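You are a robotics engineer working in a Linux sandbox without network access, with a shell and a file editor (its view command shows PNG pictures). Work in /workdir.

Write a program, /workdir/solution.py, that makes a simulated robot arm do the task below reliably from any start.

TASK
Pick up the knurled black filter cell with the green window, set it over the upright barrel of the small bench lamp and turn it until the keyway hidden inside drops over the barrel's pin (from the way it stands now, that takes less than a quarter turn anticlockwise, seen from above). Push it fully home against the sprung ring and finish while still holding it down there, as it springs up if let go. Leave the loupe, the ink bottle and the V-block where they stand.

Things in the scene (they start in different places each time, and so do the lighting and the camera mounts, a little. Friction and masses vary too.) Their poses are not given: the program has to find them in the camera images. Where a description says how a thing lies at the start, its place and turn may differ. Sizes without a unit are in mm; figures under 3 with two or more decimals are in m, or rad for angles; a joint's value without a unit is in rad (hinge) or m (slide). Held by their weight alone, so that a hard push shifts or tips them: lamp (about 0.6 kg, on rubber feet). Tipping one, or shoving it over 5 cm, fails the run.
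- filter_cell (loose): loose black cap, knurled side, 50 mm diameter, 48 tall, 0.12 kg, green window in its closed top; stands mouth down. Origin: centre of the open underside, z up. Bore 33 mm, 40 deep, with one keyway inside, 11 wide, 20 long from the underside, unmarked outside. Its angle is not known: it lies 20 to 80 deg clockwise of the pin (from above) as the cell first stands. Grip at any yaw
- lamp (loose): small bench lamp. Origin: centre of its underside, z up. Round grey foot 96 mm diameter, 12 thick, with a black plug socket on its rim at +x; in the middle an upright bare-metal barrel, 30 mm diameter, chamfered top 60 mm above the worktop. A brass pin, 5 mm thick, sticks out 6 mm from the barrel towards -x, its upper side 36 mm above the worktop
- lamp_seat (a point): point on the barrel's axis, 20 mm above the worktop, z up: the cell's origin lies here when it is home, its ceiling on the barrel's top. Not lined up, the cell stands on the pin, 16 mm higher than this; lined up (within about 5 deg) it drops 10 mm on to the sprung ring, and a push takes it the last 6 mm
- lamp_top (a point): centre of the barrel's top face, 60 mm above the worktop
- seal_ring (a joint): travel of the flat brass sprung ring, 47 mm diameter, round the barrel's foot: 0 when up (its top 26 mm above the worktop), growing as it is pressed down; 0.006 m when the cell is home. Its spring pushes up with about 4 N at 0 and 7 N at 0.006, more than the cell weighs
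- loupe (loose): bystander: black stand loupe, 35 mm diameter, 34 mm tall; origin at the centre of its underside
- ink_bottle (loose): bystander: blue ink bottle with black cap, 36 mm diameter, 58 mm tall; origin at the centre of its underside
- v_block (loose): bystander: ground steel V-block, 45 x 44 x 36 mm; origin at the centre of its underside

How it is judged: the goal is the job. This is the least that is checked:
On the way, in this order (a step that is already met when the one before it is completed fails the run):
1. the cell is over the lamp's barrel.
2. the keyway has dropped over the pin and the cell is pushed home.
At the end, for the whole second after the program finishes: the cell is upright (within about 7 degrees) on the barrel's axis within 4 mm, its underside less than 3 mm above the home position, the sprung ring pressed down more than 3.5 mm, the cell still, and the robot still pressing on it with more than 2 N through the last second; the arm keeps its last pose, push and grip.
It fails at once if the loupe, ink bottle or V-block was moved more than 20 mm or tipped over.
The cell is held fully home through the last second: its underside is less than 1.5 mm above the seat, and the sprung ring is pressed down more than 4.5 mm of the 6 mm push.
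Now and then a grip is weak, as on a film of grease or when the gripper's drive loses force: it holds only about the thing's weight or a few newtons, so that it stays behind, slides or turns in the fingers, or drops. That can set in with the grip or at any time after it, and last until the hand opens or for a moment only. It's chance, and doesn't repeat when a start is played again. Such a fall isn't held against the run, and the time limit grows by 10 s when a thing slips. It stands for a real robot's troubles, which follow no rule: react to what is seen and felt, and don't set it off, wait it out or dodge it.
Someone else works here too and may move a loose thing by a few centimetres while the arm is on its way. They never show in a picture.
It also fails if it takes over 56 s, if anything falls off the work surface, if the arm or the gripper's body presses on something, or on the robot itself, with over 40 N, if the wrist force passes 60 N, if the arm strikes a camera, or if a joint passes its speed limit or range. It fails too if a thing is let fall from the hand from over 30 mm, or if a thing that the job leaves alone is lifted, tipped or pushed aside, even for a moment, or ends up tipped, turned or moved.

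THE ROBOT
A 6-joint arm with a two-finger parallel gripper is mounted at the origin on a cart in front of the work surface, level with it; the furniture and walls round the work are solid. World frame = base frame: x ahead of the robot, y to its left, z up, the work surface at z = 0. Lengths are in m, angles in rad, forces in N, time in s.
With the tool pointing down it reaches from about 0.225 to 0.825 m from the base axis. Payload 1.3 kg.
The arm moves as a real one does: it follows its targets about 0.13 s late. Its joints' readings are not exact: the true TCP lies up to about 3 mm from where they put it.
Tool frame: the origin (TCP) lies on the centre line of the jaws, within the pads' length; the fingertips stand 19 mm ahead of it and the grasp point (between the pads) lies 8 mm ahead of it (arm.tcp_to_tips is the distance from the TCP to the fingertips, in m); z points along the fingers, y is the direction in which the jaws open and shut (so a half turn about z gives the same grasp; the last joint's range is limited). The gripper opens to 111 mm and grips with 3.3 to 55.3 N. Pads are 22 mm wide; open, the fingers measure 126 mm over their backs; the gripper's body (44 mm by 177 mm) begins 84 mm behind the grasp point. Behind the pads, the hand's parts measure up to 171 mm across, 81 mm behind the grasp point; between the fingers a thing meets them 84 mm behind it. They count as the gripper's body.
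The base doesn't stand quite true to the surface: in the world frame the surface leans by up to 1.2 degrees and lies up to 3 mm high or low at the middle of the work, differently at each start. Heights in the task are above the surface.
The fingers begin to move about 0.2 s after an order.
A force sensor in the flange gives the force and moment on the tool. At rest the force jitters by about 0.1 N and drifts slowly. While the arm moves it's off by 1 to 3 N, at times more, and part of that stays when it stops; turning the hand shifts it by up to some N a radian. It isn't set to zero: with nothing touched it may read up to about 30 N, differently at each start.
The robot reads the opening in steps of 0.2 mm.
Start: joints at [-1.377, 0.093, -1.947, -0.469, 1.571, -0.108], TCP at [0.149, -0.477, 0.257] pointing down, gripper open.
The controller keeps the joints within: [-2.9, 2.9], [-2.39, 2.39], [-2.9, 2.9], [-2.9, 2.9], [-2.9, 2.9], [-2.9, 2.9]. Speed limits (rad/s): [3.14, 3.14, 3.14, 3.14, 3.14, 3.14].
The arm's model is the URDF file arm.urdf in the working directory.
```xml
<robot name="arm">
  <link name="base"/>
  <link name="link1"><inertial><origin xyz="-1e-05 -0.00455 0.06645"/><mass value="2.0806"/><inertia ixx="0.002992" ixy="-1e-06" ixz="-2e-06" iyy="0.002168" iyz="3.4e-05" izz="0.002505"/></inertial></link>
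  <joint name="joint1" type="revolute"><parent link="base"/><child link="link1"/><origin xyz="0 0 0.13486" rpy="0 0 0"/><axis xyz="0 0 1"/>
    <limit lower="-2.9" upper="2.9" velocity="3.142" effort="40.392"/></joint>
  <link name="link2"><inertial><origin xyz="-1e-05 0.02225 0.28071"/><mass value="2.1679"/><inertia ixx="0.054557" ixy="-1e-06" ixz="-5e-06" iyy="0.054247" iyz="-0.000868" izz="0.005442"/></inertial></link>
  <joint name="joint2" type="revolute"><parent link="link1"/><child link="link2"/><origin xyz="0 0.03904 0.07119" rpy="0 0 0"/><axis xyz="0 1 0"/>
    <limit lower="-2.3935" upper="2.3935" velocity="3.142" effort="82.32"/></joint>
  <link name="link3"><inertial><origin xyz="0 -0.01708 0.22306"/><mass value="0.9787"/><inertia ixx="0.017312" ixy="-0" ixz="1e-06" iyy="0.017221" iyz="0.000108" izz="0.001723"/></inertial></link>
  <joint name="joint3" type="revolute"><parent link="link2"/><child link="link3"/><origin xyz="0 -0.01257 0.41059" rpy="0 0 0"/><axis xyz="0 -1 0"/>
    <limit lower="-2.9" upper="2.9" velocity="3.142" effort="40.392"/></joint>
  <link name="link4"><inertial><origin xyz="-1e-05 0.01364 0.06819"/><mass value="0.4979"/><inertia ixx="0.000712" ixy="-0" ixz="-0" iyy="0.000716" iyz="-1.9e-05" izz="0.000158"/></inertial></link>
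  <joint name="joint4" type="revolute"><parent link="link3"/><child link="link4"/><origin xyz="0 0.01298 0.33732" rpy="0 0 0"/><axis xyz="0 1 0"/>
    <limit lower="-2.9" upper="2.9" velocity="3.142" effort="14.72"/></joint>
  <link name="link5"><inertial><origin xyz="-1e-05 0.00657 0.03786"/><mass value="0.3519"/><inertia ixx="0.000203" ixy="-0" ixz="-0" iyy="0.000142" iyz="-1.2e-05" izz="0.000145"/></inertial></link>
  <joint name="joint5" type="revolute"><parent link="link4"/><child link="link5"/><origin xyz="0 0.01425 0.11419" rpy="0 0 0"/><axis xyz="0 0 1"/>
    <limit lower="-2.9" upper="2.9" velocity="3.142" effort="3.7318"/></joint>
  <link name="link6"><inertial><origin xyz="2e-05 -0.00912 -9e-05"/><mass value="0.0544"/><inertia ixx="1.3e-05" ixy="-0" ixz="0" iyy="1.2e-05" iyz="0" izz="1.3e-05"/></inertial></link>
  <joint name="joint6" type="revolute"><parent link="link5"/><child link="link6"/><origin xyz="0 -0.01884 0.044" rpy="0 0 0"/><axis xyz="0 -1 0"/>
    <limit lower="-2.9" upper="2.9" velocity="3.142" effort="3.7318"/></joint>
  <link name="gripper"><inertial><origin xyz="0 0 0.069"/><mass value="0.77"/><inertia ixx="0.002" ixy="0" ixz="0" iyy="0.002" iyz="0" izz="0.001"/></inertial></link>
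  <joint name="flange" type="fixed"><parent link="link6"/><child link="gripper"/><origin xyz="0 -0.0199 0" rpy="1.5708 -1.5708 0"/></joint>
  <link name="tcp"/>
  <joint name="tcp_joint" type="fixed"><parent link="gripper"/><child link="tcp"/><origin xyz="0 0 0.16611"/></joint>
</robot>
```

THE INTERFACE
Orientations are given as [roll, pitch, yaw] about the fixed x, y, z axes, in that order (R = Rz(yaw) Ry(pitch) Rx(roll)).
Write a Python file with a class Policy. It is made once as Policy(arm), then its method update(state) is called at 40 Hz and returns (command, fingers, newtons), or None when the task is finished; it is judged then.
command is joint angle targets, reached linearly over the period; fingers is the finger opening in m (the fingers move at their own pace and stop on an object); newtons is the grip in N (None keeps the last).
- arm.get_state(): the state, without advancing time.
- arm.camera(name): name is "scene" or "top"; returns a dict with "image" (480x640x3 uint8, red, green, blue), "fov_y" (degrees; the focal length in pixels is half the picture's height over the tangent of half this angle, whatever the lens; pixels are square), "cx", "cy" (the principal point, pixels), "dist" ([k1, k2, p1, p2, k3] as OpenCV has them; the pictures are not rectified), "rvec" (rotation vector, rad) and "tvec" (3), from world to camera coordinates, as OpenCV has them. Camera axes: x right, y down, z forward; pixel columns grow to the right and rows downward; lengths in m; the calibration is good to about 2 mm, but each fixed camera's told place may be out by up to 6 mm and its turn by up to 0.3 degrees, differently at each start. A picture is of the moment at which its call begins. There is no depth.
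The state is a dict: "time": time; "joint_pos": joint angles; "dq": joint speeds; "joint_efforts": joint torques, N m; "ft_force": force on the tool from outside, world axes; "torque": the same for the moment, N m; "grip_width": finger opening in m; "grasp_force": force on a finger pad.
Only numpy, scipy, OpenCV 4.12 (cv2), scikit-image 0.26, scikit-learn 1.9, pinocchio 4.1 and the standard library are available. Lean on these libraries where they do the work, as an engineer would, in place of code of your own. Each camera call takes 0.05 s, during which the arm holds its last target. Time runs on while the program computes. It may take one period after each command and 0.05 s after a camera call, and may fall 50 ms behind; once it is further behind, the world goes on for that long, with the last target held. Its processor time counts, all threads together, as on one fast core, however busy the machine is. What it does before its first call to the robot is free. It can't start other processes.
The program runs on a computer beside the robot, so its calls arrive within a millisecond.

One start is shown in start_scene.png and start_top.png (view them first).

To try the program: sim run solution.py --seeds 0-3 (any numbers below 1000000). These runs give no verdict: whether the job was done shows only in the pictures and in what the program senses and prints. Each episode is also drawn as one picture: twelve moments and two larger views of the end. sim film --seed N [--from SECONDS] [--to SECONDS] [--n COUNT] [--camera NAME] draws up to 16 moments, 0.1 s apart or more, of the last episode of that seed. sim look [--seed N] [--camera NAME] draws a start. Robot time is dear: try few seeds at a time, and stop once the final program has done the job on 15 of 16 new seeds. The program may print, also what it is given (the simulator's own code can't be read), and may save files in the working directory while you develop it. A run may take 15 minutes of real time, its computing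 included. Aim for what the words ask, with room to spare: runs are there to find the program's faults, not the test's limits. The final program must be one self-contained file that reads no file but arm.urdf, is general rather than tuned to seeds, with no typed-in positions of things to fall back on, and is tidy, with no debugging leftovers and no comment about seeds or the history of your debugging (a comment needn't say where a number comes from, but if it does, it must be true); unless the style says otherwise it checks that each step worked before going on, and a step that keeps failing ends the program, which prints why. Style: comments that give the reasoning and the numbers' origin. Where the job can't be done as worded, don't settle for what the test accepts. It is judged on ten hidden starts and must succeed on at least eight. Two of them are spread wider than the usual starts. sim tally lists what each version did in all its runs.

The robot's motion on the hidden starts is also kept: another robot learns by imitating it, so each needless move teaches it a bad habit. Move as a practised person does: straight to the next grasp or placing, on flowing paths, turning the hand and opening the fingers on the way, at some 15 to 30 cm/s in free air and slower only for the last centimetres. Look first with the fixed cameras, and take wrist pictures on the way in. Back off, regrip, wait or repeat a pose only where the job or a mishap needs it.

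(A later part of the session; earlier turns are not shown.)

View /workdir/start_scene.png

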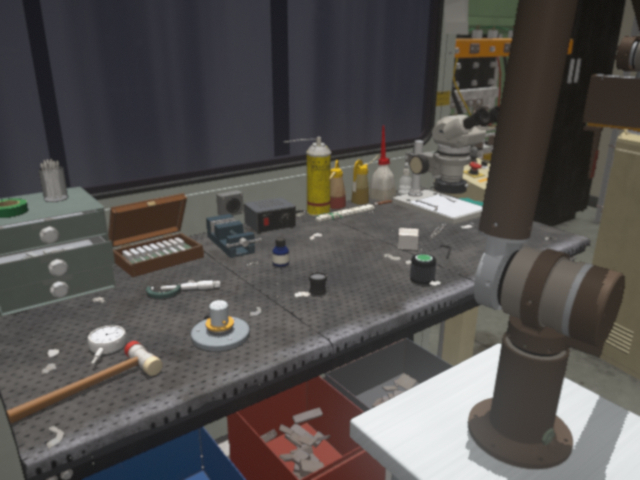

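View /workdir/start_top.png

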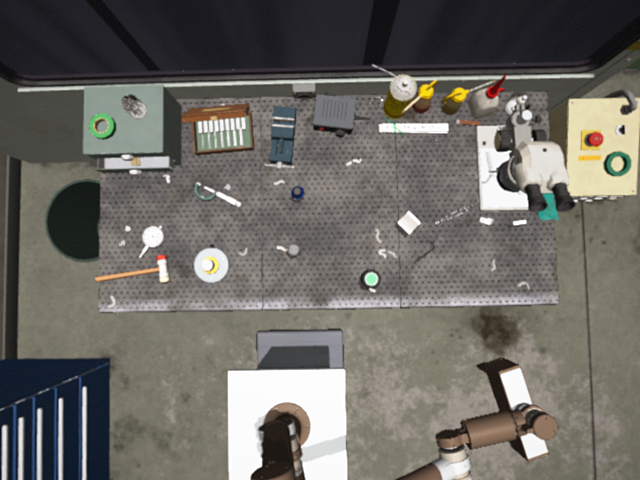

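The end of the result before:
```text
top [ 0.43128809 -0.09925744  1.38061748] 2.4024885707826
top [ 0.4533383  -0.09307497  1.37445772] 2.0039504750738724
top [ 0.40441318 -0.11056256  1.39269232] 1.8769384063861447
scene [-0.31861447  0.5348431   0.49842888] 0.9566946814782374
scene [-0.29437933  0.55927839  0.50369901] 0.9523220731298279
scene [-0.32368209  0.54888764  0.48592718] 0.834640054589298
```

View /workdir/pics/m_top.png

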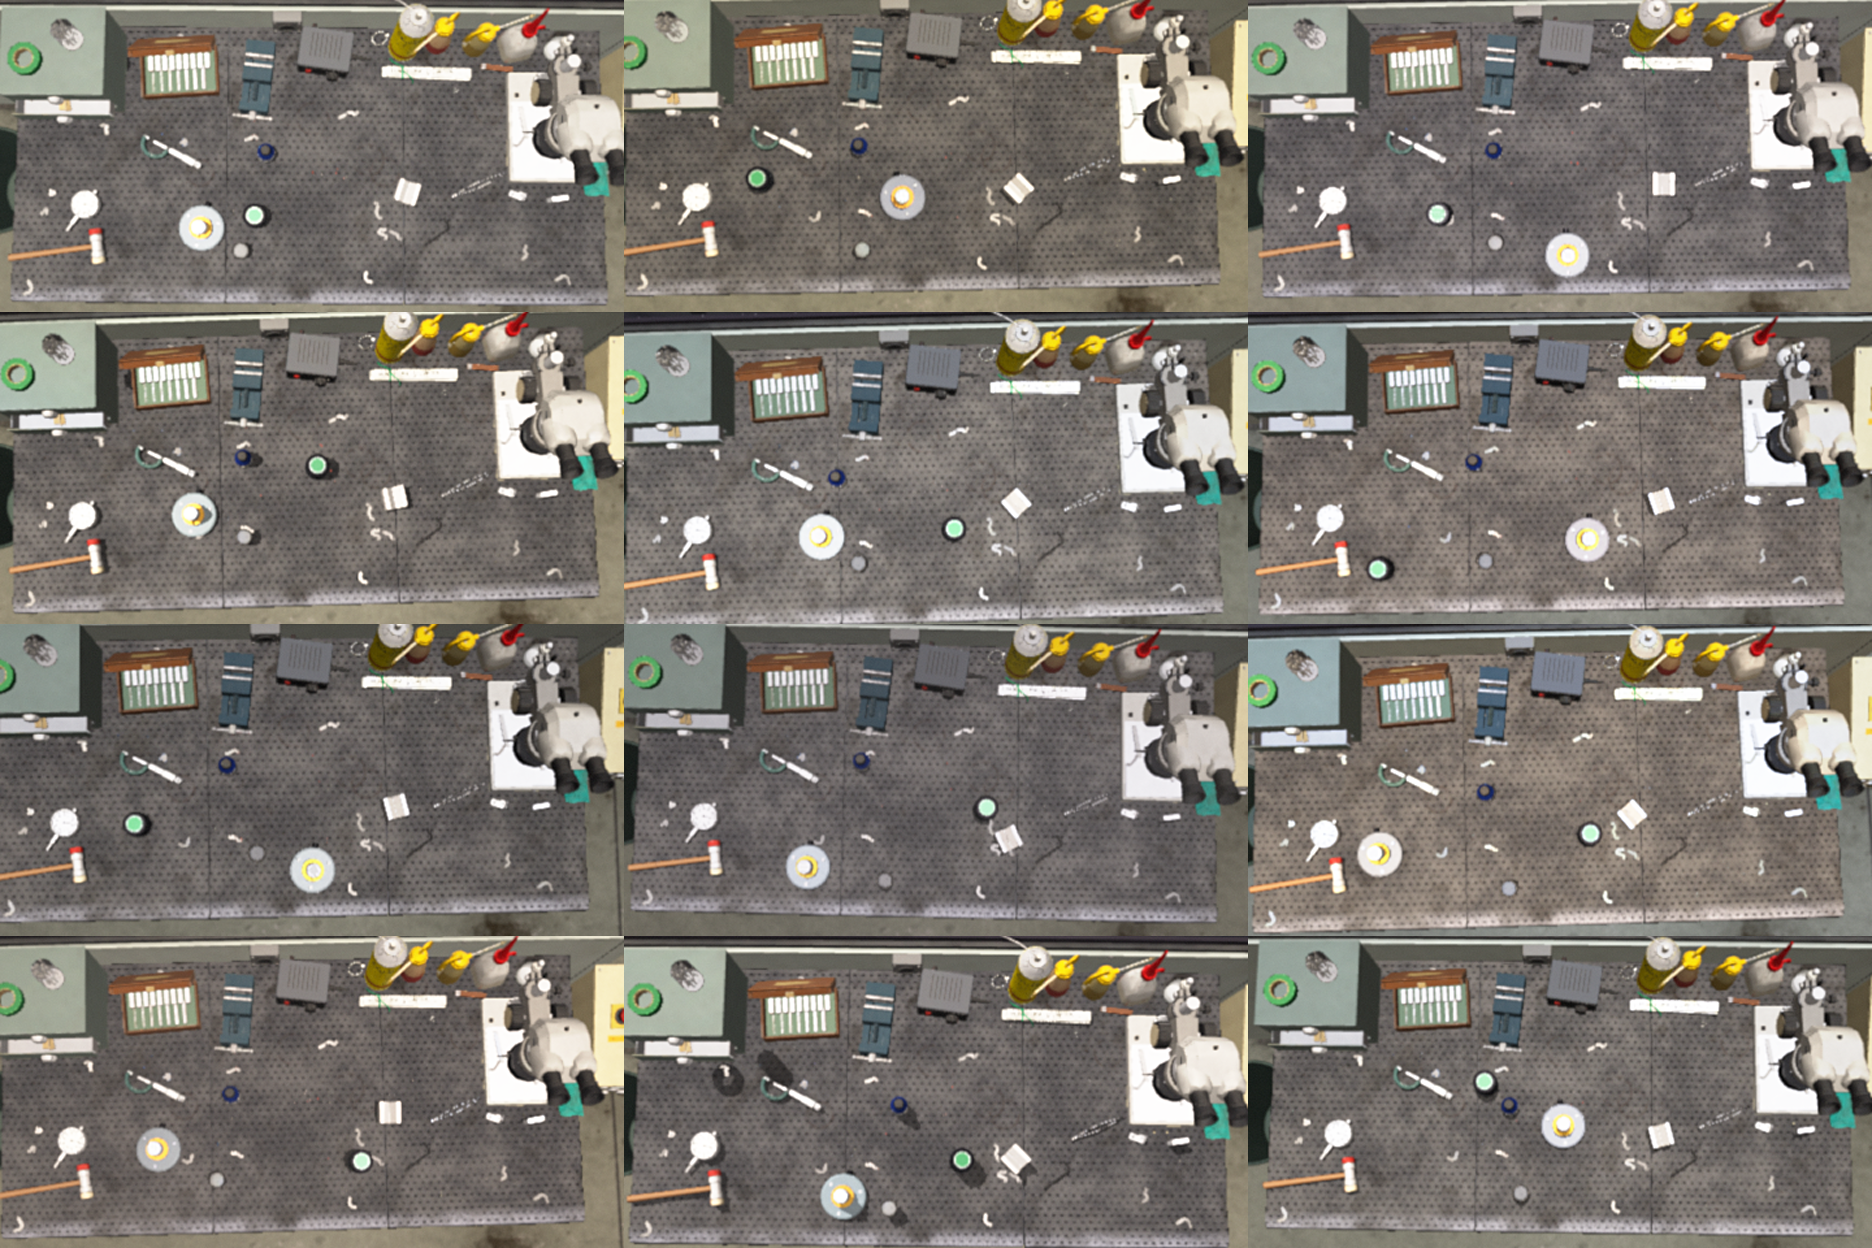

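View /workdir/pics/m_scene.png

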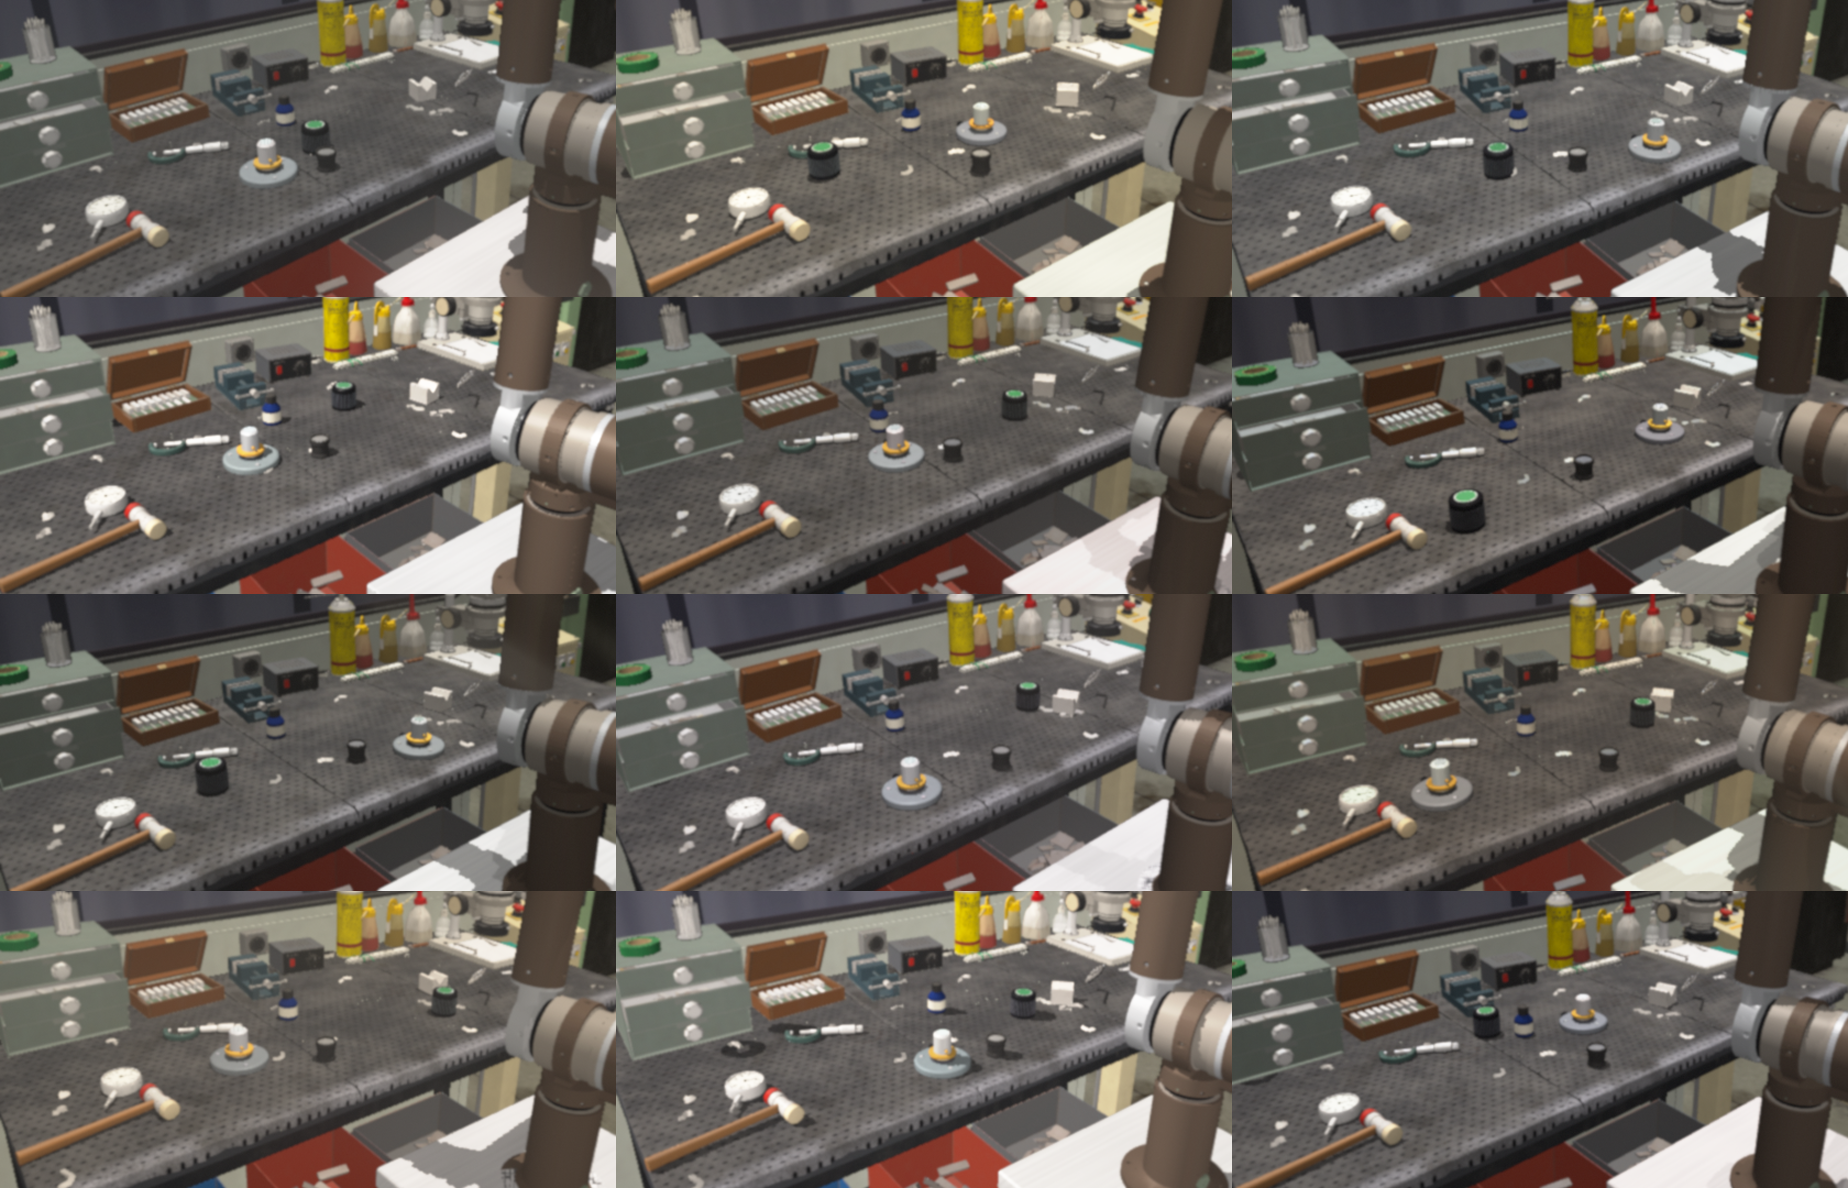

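```bash
cd /workdir; cat > dev/zoom.py <<'E'
import pickle,cv2,numpy as np
lamp=[(201,228),(902-624,197),(1567-1248,255),(194,514-312),(821-624,537-312),(1587-1248,539-312),(312,870-624),(808-624,867-624),(1379-1248,854-624),(158,1150-936),(843-624,1196-936),(1563-1248,1126-936)]
cell=[(255,215),(757-624,178),(1438-1248,214),(318,465-312),(954-624,528-312),(1379-1248,569-312),(135,824-624),(987-624,807-624),(1590-1248,833-624),(362,1161-936),(962-624,1160-936),(1485-1248,1082-936)]
def back(c,uv,z):
    f=240/np.tan(np.radians(c['fov_y'])/2);K=np.array([[f,0,c['cx']],[0,f,c['cy']],[0,0,1]])
    R=cv2.Rodrigues(c['rvec'])[0];C=-R.T@c['tvec'];n=cv2.undistortPoints(np.array([[uv]],float),K,c['dist'])[0,0]
    d=R.T@[*n,1];return C+d*(z-C[2])/d[2]
def proj(c,P):
    f=240/np.tan(np.radians(c['fov_y'])/2);K=np.array([[f,0,c['cx']],[0,f,c['cy']],[0,0,1]])
    return cv2.projectPoints(np.array([P],float),c['rvec'],c['tvec'],K,c['dist'])[0][0,0]
rows=[]
for i in range(12):
    d=pickle.load(open('data/s%03d.pkl'%i,'rb'));r=[]
    for uv,z in((lamp[i],.012),(cell[i],.048)):
        P=back(d['top'][0],(uv[0]/1.3+90,uv[1]/1.3+80),z);print(i,P.round(3),end=' ');P[2]=.025
        for n,h in(('top',24),('scene',36)):
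            u,v=proj(d[n][0],P).round().astype(int)
            r.append(cv2.resize(d[n][0]['image'][v-h:v+h,u-h:u+h,::-1],(240,240),interpolation=cv2.INTER_CUBIC))
    print();rows.append(np.hstack(r))
cv2.imwrite('pics/z.png',np.hstack([np.vstack(rows[:6]),np.vstack(rows[6:])]))
E
python3 dev/zoom.py
```

View /workdir/pics/z.png

```text
0 [0.475 0.115 0.012] 0 [ 0.501 -0.002  0.048] 
1 [ 0.508 -0.066  0.012] 1 [0.551 0.23  0.048] 
2 [ 0.396 -0.147  0.012] 2 [0.484 0.122 0.048] 
3 [0.521 0.122 0.012] 3 [ 0.614 -0.148  0.048] 
4 [0.493 0.101 0.012] 4 [ 0.502 -0.177  0.048] 
5 [ 0.464 -0.193  0.012] 5 [0.409 0.245 0.048] 
6 [ 0.413 -0.155  0.012] 6 [0.513 0.207 0.048] 
7 [0.415 0.13  0.012] 7 [ 0.551 -0.249  0.048] 
8 [0.474 0.243 0.012] 8 [ 0.503 -0.205  0.048] 
9 [0.495 0.178 0.012] 9 [ 0.458 -0.257  0.048] 
10 [0.408 0.063 0.012] 10 [ 0.484 -0.183  0.048] 
11 [ 0.548 -0.123  0.012] 11 [0.636 0.043 0.048]
```

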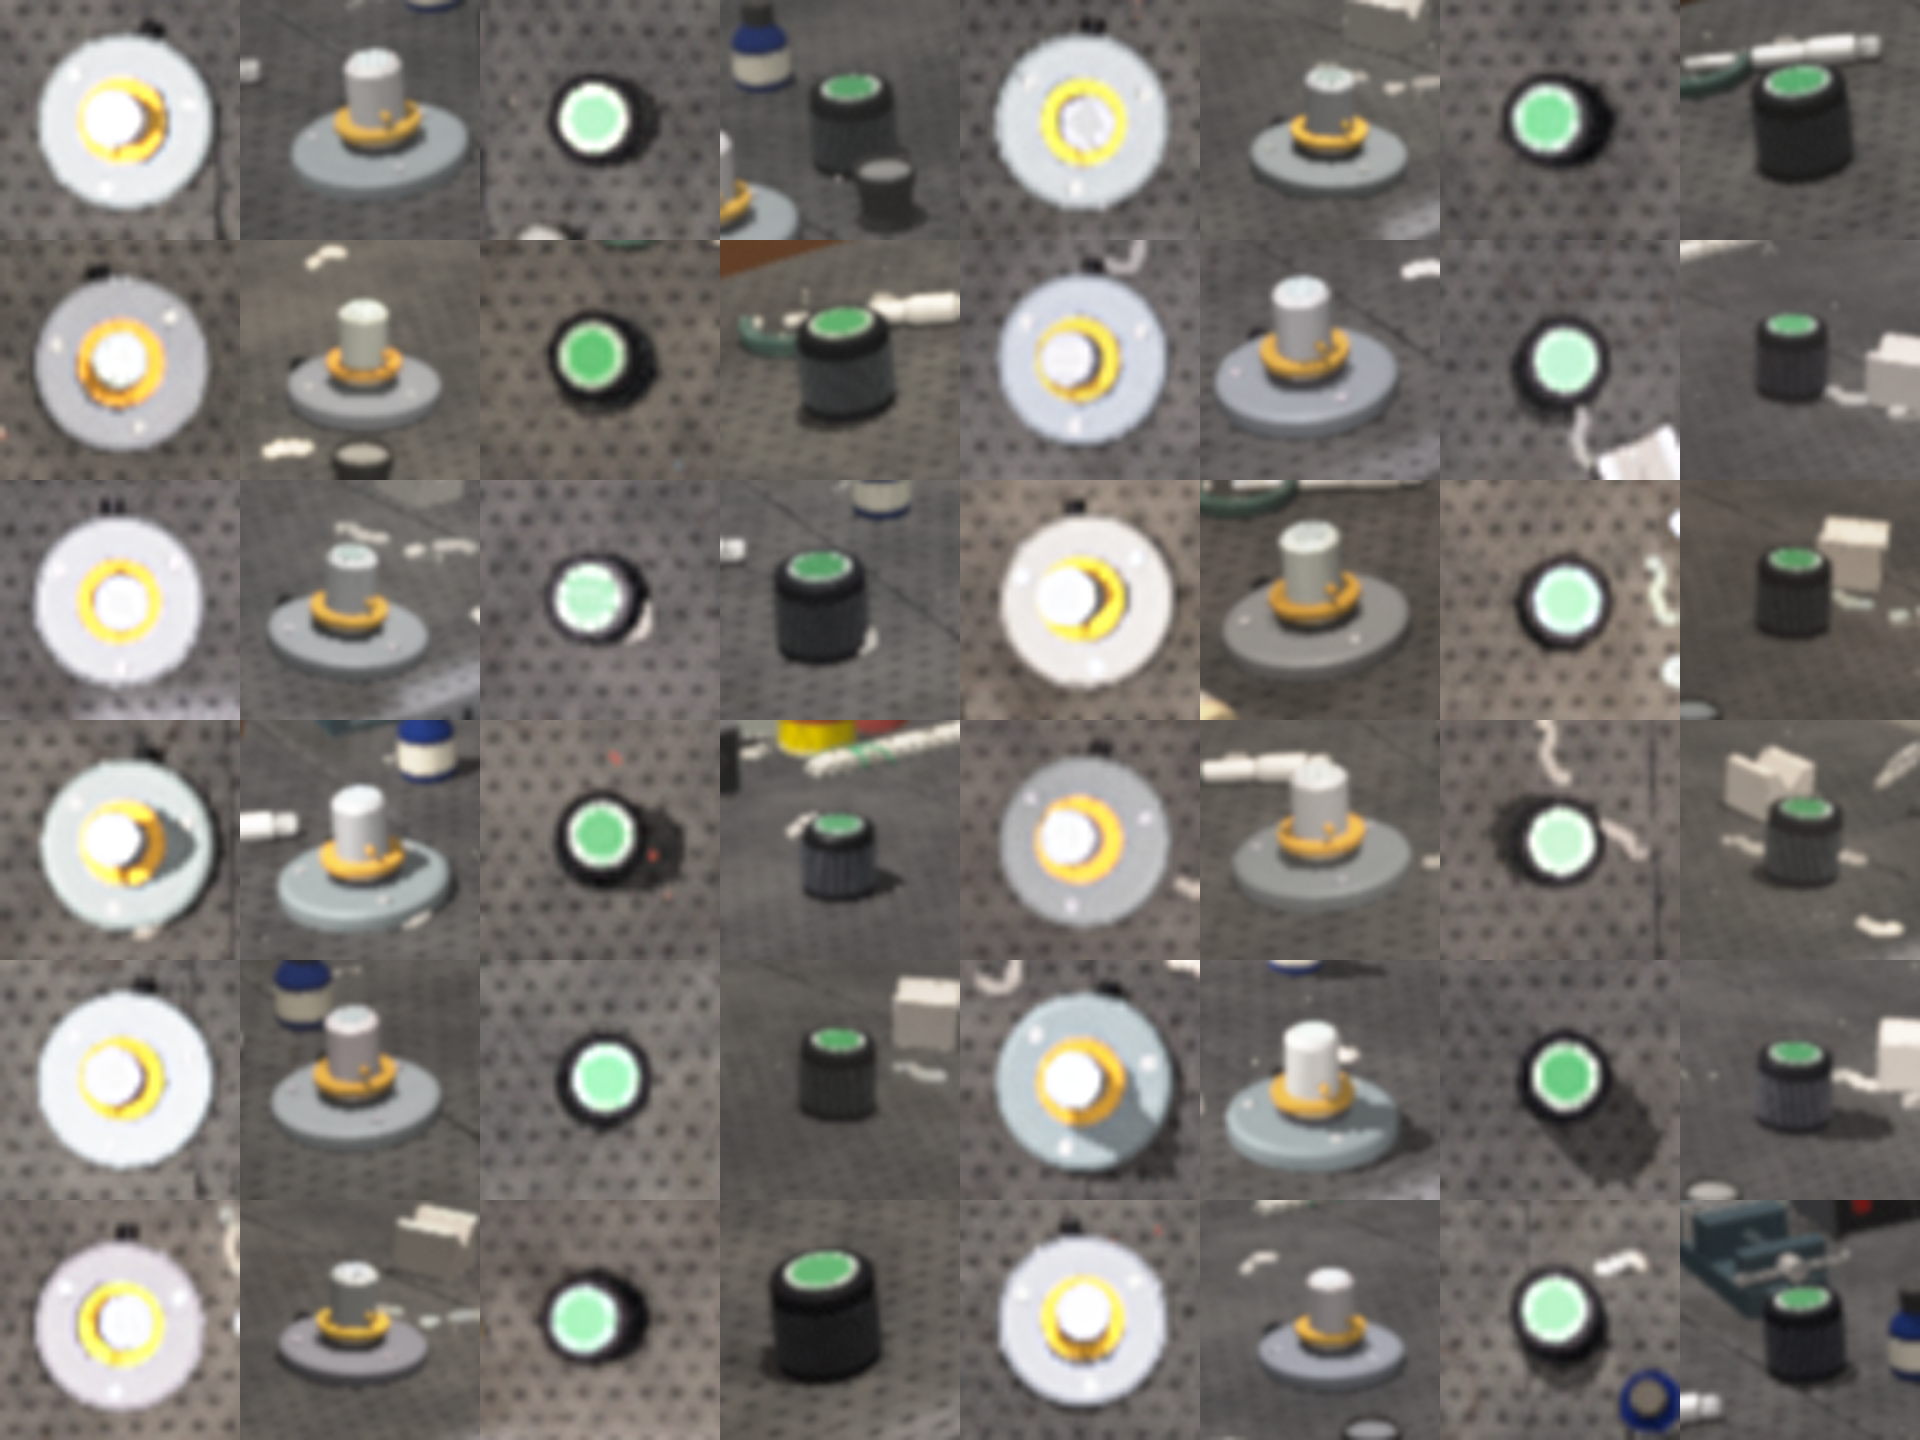

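```bash
cd /workdir; cat > dev/kin.py <<'E'
import pinocchio as pin, numpy as np
m=pin.buildModelFromUrdf('arm.urdf');d=m.createData();f=m.getFrameId('tcp')
q=np.array([-1.377, 0.093, -1.947, -0.469, 1.571, -0.108])
pin.framesForwardKinematics(m,d,q);print(d.oMf[f],pin.rpy.matrixToRpy(d.oMf[f].rotation))
for i in range(1,7):print(d.oMi[i].translation)
for p in [(.5,0,.05),(.4,.25,.05),(.45,-.25,.05),(.65,0,.05)]:
  for yaw in (-0.6,2.54):
    qq=q.copy();T=pin.SE3(pin.rpy.rpyToMatrix(np.pi,0,yaw),np.array(p))
    for k in range(200):
        pin.framesForwardKinematics(m,d,qq);e=np.r_[T.translation-d.oMf[f].translation,pin.log3(T.rotation@d.oMf[f].rotation.T)]
        qq+=.2*np.linalg.solve(pin.computeFrameJacobian(m,d,qq,f,pin.LOCAL_WORLD_ALIGNED),e)
    print(p,yaw,qq.round(2))
E
python3 dev/kin.py
cat > dev/z2.py <<'E'
import pickle,cv2,numpy as np
rows=[]
for i in (0,3,5,6,10,11):
    d=pickle.load(open('data/s%03d.pkl'%i,'rb'));r=[]
    for n in('top','scene'):
        c=d[n][0];f=240/np.tan(np.radians(c['fov_y'])/2);K=np.array([[f,0,c['cx']],[0,f,c['cy']],[0,0,1]])
        X,Y=np.meshgrid(np.arange(.75,.28,-.0015),np.arange(.45,-.45,-.0015),indexing='ij')
        uv=cv2.projectPoints(np.stack([X,Y,X*0+.034],-1).reshape(-1,3),c['rvec'],c['tvec'],K,c['dist'])[0].reshape(*X.shape,2).astype('f4')
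        r.append(cv2.remap(c['image'][...,::-1],uv,None,cv2.INTER_CUBIC))
    rows.append(np.vstack(r))
cv2.imwrite('pics/z.png',np.vstack([np.hstack(rows[:3]),np.hstack(rows[3:])]))
E
python3 dev/z2.py
```

View /workdir/pics/z.png

```text
  R =
    0.297232    -0.954805  0.000164143
   -0.954805    -0.297232  0.000240177
-0.000180533 -0.000228113           -1
  p =  0.148479 -0.477487  0.257455
 [-3.14136454e+00  1.80533392e-04 -1.26900367e+00]
[0.      0.      0.13486]
[0.03830918 0.00751854 0.20605   ]
[ 0.03331774 -0.03231833  0.61486568]
[ 0.10399708 -0.3250518   0.46233762]
[ 0.13997166 -0.43435984  0.46231436]
[ 0.14844845 -0.47753166  0.4434654 ]
(0.5, 0, 0.05) -0.6 [-0.11  0.52 -2.21 -1.15  1.57  0.49]
(0.5, 0, 0.05) 2.54 [-0.11  0.52 -2.21 -1.15  1.57  3.64]
(0.4, 0.25, 0.05) -0.6 [ 0.44  0.48 -2.3  -1.21  1.57  1.04]
(0.4, 0.25, 0.05) 2.54 [ 0.44  0.48 -2.3  -1.21  1.57  4.19]
(0.45, -0.25, 0.05) -0.6 [-0.61  0.53 -2.16 -1.13  1.57 -0.01]
(0.45, -0.25, 0.05) 2.54 [-0.61  0.53 -2.16 -1.13  1.57  3.13]
(0.65, 0, 0.05) -0.6 [-0.08  0.73 -1.72 -0.87  1.57  0.52]
(0.65, 0, 0.05) 2.54 [-0.08  0.73 -1.72 -0.87  1.57  3.66]
```

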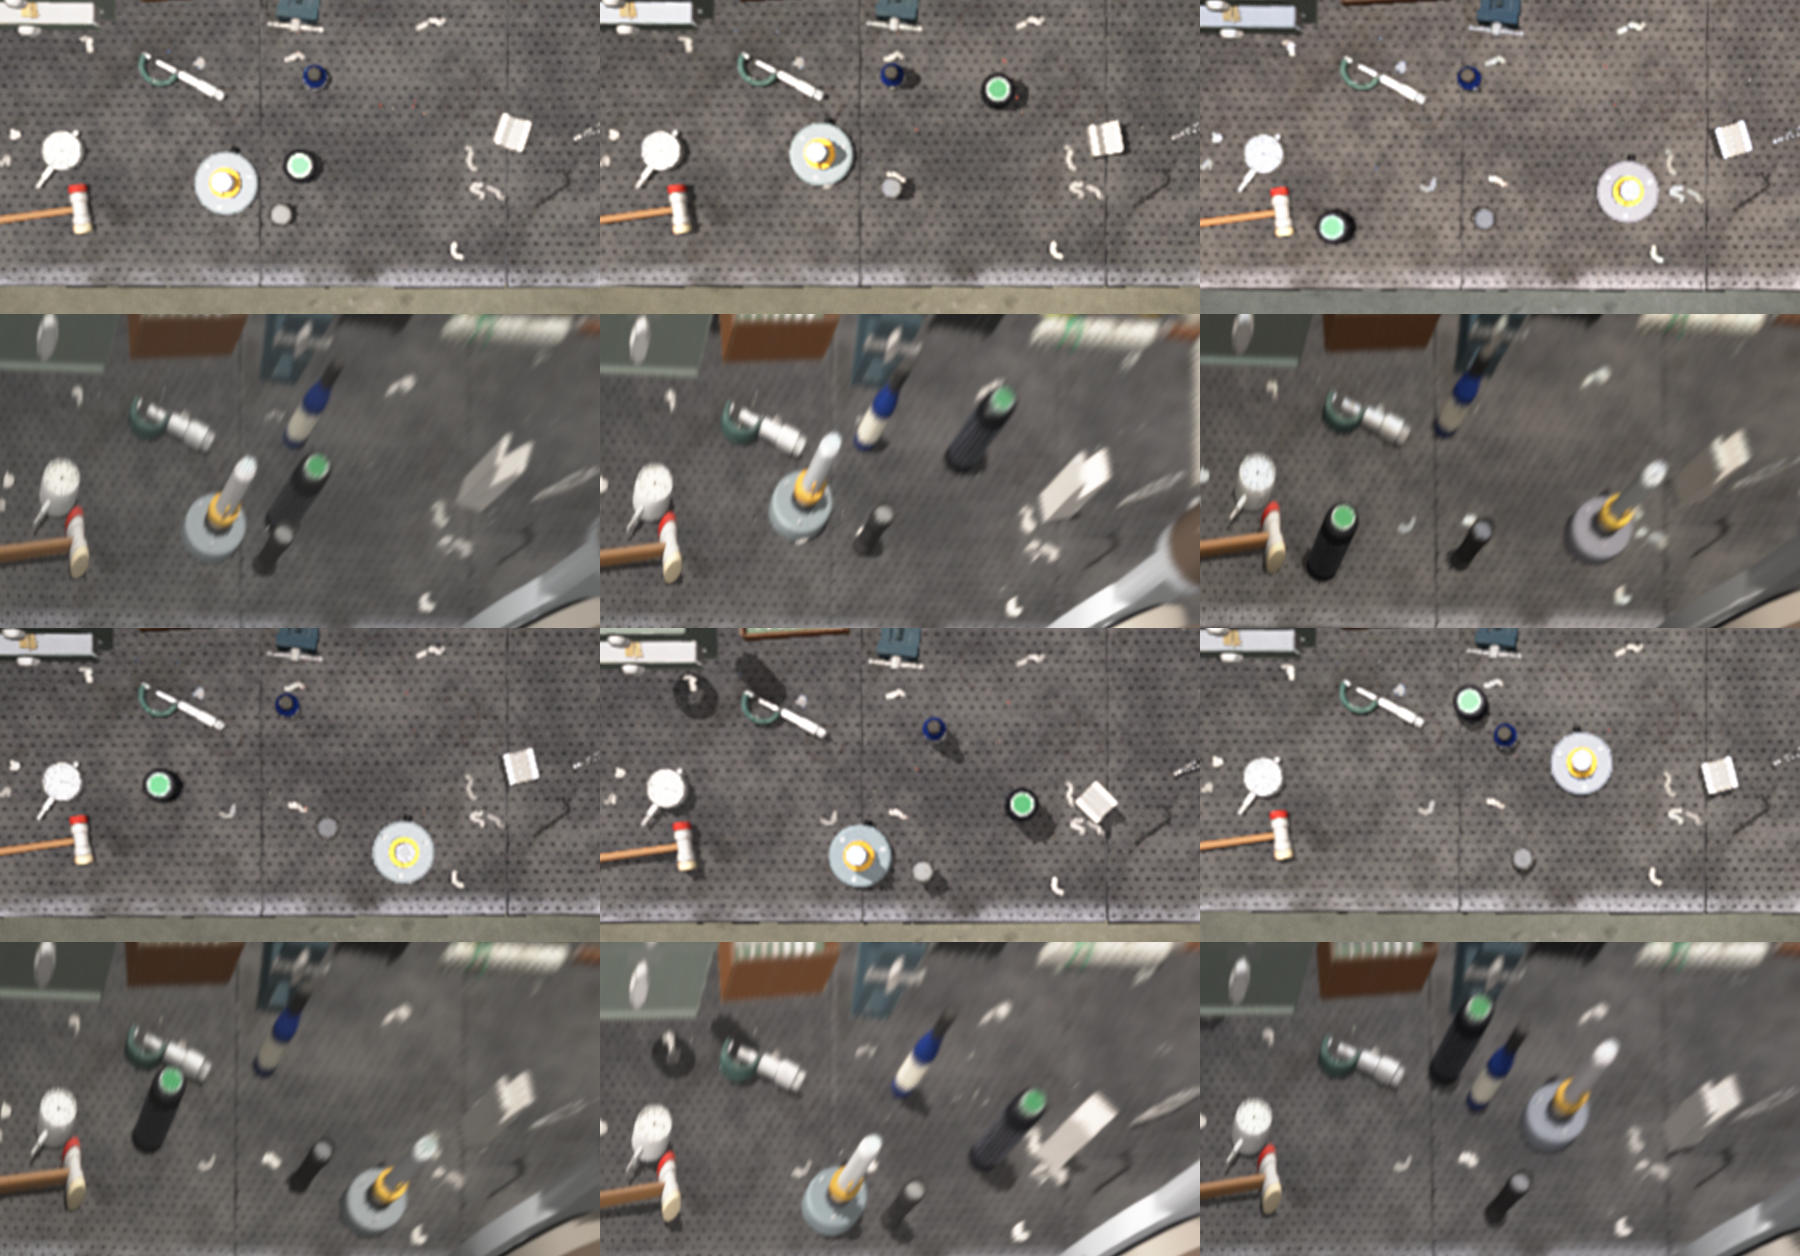

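```bash
cd /workdir; cat > dev/vis.py <<'E'
import cv2, numpy as np
from scipy.ndimage import map_coordinates, gaussian_filter1d
cv2.setNumThreads(1)
CELL_H=.048; FOOT_R=.048; FOOT_H=.012; WINDOW_R=.017

class View:
    def __init__(self, shot):
        self.rgb = shot["image"]
        self.f = self.rgb.shape[0] / 2 / np.tan(np.radians(shot["fov_y"]) / 2)
        self.K = np.array([[self.f, 0, shot["cx"]], [0, self.f, shot["cy"]], [0, 0, 1]])
        self.dist = np.asarray(shot["dist"], float)
        self.rvec, self.tvec = np.asarray(shot["rvec"], float), np.asarray(shot["tvec"], float)
        self.R = cv2.Rodrigues(self.rvec)[0]
        self.eye = -self.R.T @ self.tvec
    def project(self, points):
        points = np.asarray(points, float)
        uv = cv2.projectPoints(points.reshape(-1, 3), self.rvec, self.tvec, self.K, self.dist)[0]
        return uv.reshape(points.shape[:-1] + (2,))
    def ray(self, uv):
        n = cv2.undistortPoints(np.array([[uv]], float), self.K, self.dist)[0, 0]
        return self.R.T @ [*n, 1.0]
    def on_plane(self, uv, z):
        d = self.ray(uv)
        return self.eye + d * (z - self.eye[2]) / d[2]
    def plan(self, corner, shape, z, step=.002):
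        # homography grid -> normalised camera coordinates
        H = np.column_stack([self.R[:, 1] * step, self.R[:, 0] * step, self.R @ [*corner, z] + self.tvec])
        mx, my = cv2.initUndistortRectifyMap(self.K, self.dist, np.linalg.inv(H), np.eye(3), shape[::-1], cv2.CV_32FC1)
        return cv2.remap(self.rgb, mx, my, cv2.INTER_LINEAR).astype(np.float32)

def ring_mean(img, r0, r1, step=.002):
    n = int(r1 / step) + 1
    r = np.hypot(*np.mgrid[-n:n + 1, -n:n + 1]) * step
    k = ((r >= r0) & (r <= r1)).astype(np.float32)
    return cv2.filter2D(img, -1, k / k.sum())

def score_cell(p):
    r,g,b=cv2.split(p); grey=(r+g+b)/3
    green=g-np.maximum(r,b)
    core=ring_mean(green,0,.010)
    return np.minimum(np.minimum(core-ring_mean(np.maximum(green,0),.02,.026), 4*ring_mean(np.clip(green,-20,15),0,.006)), ring_mean(grey,0,.014)-ring_mean(grey,.020,.024))
def score_lamp(p):
    r,g,b=cv2.split(p); grey=(r+g+b)/3
    brass=np.minimum(r,g)-b
    return np.minimum(ring_mean(brass,.015,.024)-ring_mean(np.abs(brass),.032,.044), ring_mean(grey,.032,.044)-ring_mean(grey,.052,.06))
def score_ink(p):
    r,g,b=cv2.split(p)
    blue=(b-np.maximum(r,g))/(b+30)*100
    return ring_mean(blue,0,.018)-ring_mean(np.abs(blue),.024,.032)
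def circle(c,r,a):
    return np.asarray(c)+r*np.stack([np.cos(a),np.sin(a),0*a],-1)
def fit_outline(view, pts, out, reach=4.):
    uv=view.project(pts)
    # image normal = perpendicular to the tangent
    tan=view.project(pts+1e-4*np.cross([0,0,1],out))-uv
    n=np.stack([tan[:,1],-tan[:,0]],-1); n/=np.linalg.norm(n,axis=1)[:,None]
    n*=np.sign(np.sum(n*(view.project(pts+1e-4*out)-uv),1))[:,None]
    s=np.arange(-reach,reach+.01,.25)
    xy=(uv[:,None]+s[None,:,None]*n[:,None]).astype(np.float32)
    prof=cv2.remap(view.rgb,xy,None,cv2.INTER_CUBIC).astype(float).mean(-1)
    fall=-gaussian_filter1d(prof,2,axis=1,order=1,mode='nearest')*4
    k=fall[:,1:-1].argmax(1)+1;i=np.arange(len(k))
    a,b,c=fall[i,k-1],fall[i,k],fall[i,k+1]
    off=s[k]+.25*np.clip((a-c)/(2*np.minimum(a-2*b+c,-1e-6)),-.5,.5)
    A=np.column_stack([n,np.ones(len(n))]);w0=(b>3)*1.;w=w0
    for scale in (2,1.5,1,.7,.5,.5):
        x=np.linalg.solve(A.T@(A*w[:,None])+np.diag([.01,.01,1]),A.T@(w*off))
        res=off-A@x; w=w0/(1+(res/scale)**2)**2
    return x,np.mean(w0*(np.abs(res)<.6)),uv+off[:,None]*n
ANG=np.linspace(0,2*np.pi,60,endpoint=False)
def fit_disc(view,c,r):
    c=np.array(c,float)
    for reach in (4,2):
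        x,q,e=fit_outline(view,circle(c,r,ANG),circle([0,0,0],1,ANG),reach)
        uv=view.project(c)+x[:2]; c=view.on_plane(uv,c[2])
    return uv,c,x[2],q,e
E
cat > dev/t1.py <<'E'
import sys;sys.path.insert(0,'dev')
from vis import *
import pickle,time
corner=(.28,-.45);shape=(240,450);rows=[]
for i in range(12):
    d=pickle.load(open('data/s%03d.pkl'%i,'rb'));V={n:View(d[n][0]) for n in d};r=[]
    for nm,sc,z,zf,rad in (('cell',score_cell,.048,.048,.017),('lamp',score_lamp,.02,.012,.048),('ink',score_ink,.035,0,0)):
        s=''
        for n in('top','scene'):
            t=time.time();S=sc(V[n].plan(corner,shape,z));t=time.time()-t
            k=np.unravel_index(S.argmax(),S.shape);c=np.r_[np.array(corner)+np.array(k)*.002,zf];b=S.max()
            cv2.circle(S,k[::-1],20,0,-1)
            s+=' | %s %s %.0f/%.0f'%(n,c[:2].round(3),b,S.max())
            if rad:
                if n=='scene' and nm=='lamp': c=c0
                uv,c2,sw,q,e=fit_disc(V[n],c,rad);c0=c2
                s+=' fit %s sw %.2f q %.2f'%((c2[:2]*1e3).round(1),sw,q)
                h=30;u,v=uv.round().astype(int);im=cv2.resize(V[n].rgb[v-h:v+h,u-h:u+h,::-1],None,fx=4,fy=4,interpolation=cv2.INTER_CUBIC)
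                for p in e: cv2.circle(im,tuple(((p-[u-h,v-h]+.5)*4-.5).round().astype(int)),1,(0,0,255),-1)
                r.append(im)
        print(i,nm,s,'%.0fms'%(t*1e3))
    rows.append(np.hstack(r))
cv2.imwrite('pics/z.png',np.hstack([np.vstack(rows[:6]),np.vstack(rows[6:])]))
E
python3 dev/t1.py
```

View /workdir/pics/z.png

```text
0 cell  | top [0.502 0.   ] 43/4 fit [5.015e+02 3.000e-01] sw 0.55 q 1.00 | scene [ 0.496 -0.008] 48/13 fit [495.6  -7. ] sw 0.40 q 1.00 152ms
0 lamp  | top [0.478 0.116] 73/20 fit [476.6 115.2] sw -0.18 q 1.00 | scene [0.472 0.108] 29/11 fit [470.6 108.2] sw -0.11 q 0.87 240ms
0 ink  | top [ 0.636 -0.022] 13/0 | scene [ 0.622 -0.024] 27/1 119ms
1 cell  | top [0.546 0.228] 60/10 fit [551.8 231.3] sw 0.39 q 1.00 | scene [0.548 0.23 ] 58/12 fit [550.2 228. ] sw 0.22 q 1.00 161ms
1 lamp  | top [ 0.51  -0.066] 86/12 fit [508.4 -66.1] sw -0.36 q 1.00 | scene [ 0.506 -0.064] 27/14 fit [505.5 -65.5] sw -0.42 q 0.85 213ms
1 ink  | top [0.616 0.022] 6/0 | scene [0.606 0.026] 23/0 106ms
2 cell  | top [0.486 0.124] 33/9 fit [485.9 124. ] sw 0.55 q 1.00 | scene [0.488 0.132] 50/12 fit [487.3 131.6] sw 0.46 q 1.00 162ms
2 lamp  | top [ 0.396 -0.146] 86/12 fit [ 396.9 -146.3] sw -0.68 q 0.98 | scene [ 0.392 -0.132] 29/13 fit [ 391.5 -131.6] sw -0.00 q 0.78 224ms
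2 ink  | top [0.62  0.008] 17/1 | scene [0.62  0.016] 31/1 102ms
3 cell  | top [ 0.612 -0.148] 60/6 fit [ 614.8 -146. ] sw 0.47 q 1.00 | scene [ 0.594 -0.132] 42/18 fit [ 591.8 -131.7] sw 0.09 q 0.97 141ms
3 lamp  | top [0.522 0.124] 70/19 fit [520.9 123.1] sw -0.12 q 0.95 | scene [0.506 0.128] 34/13 fit [506.  129.3] sw -0.15 q 0.85 209ms
3 ink  | top [0.638 0.012] 10/0 | scene [0.618 0.024] 33/1 98ms
4 cell  | top [ 0.502 -0.176] 53/14 fit [ 501.9 -176.1] sw 0.44 q 1.00 | scene [ 0.514 -0.182] 52/15 fit [ 515.5 -183.5] sw 0.45 q 1.00 139ms
4 lamp  | top [0.496 0.104] 80/12 fit [494.9 101.5] sw -0.25 q 1.00 | scene [0.502 0.1  ] 31/12 fit [501.2 100.5] sw -0.09 q 0.87 240ms
4 ink  | top [0.616 0.064] 14/3 | scene [0.618 0.068] 25/2 104ms
5 cell  | top [0.41 0.25] 52/11 fit [409.7 248.9] sw 0.50 q 1.00 | scene [0.42  0.244] 60/13 fit [422.6 245.6] sw 0.43 q 1.00 128ms
5 lamp  | top [ 0.464 -0.194] 89/13 fit [ 463.9 -192.3] sw -0.53 q 1.00 | scene [ 0.464 -0.188] 25/12 fit [ 465.1 -185.8] sw -0.32 q 0.83 223ms
5 ink  | top [0.632 0.046] 7/4 | scene [0.638 0.052] 29/2 112ms
6 cell  | top [0.512 0.208] 60/5 fit [514.7 209.2] sw 0.45 q 1.00 | scene [0.516 0.204] 55/12 fit [515.3 205.1] sw 0.42 q 1.00 132ms
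6 lamp  | top [ 0.414 -0.156] 96/10 fit [ 414.3 -155. ] sw -0.45 q 0.98 | scene [ 0.398 -0.146] 28/11 fit [ 398.8 -146.4] sw -0.17 q 0.80 191ms
6 ink  | top [0.634 0.02 ] 14/2 | scene [0.624 0.022] 28/1 92ms
7 cell  | top [ 0.55  -0.248] 31/7 fit [ 550.9 -247.3] sw 0.28 q 1.00 | scene [ 0.566 -0.252] 48/12 fit [ 563.3 -250.4] sw 0.34 q 1.00 130ms
7 lamp  | top [0.416 0.134] 64/9 fit [416.7 131.6] sw -0.44 q 1.00 | scene [0.43  0.128] 27/12 fit [429.9 130.8] sw -0.07 q 0.92 192ms
7 ink  | top [0.646 0.02 ] 13/3 | scene [0.654 0.024] 31/2 97ms
8 cell  | top [ 0.504 -0.204] 39/9 fit [ 503.8 -204.5] sw 0.51 q 1.00 | scene [ 0.516 -0.21 ] 43/11 fit [ 517.6 -210.7] sw 0.47 q 1.00 153ms
8 lamp  | top [0.476 0.244] 81/13 fit [474.2 242.8] sw -0.36 q 1.00 | scene [0.482 0.246] 27/13 fit [480.8 243.7] sw -0.08 q 0.87 193ms
8 ink  | top [0.598 0.014] 4/4 | scene [0.604 0.014] 21/0 95ms
9 cell  | top [ 0.46  -0.254] 31/4 fit [ 458.9 -254.8] sw 0.43 q 1.00 | scene [ 0.458 -0.26 ] 41/7 fit [ 460.7 -259.7] sw 0.19 q 0.78 147ms
9 lamp  | top [0.498 0.18 ] 82/11 fit [497.4 178.9] sw -0.30 q 1.00 | scene [0.502 0.172] 29/13 fit [503.8 173.6] sw -0.12 q 0.87 228ms
9 ink  | top [0.61  0.018] 9/0 | scene [0.61  0.016] 20/0 108ms
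10 cell  | top [ 0.482 -0.186] 60/12 fit [ 485.5 -181.8] sw 0.42 q 1.00 | scene [ 0.484 -0.176] 47/16 fit [ 483.2 -174.1] sw 0.43 q 1.00 158ms
10 lamp  | top [0.408 0.064] 62/12 fit [409.1  63.5] sw -0.30 q 1.00 | scene [0.4   0.074] 23/14 fit [401.4  73.7] sw -0.20 q 0.75 199ms
10 ink  | top [ 0.6  -0.05] 15/1 | scene [ 0.59  -0.038] 31/1 110ms
11 cell  | top [0.638 0.046] 43/4 fit [638.8  45.3] sw 0.40 q 1.00 | scene [0.624 0.048] 51/13 fit [621.7  49.4] sw 0.43 q 1.00 149ms
11 lamp  | top [ 0.55  -0.122] 77/15 fit [ 549.9 -122.2] sw -0.42 q 1.00 | scene [ 0.534 -0.118] 19/12 fit [ 533.2 -117.2] sw -0.24 q 0.82 225ms
11 ink  | top [ 0.59  -0.008] 12/2 | scene [0.568 0.   ] 31/1 106ms
```

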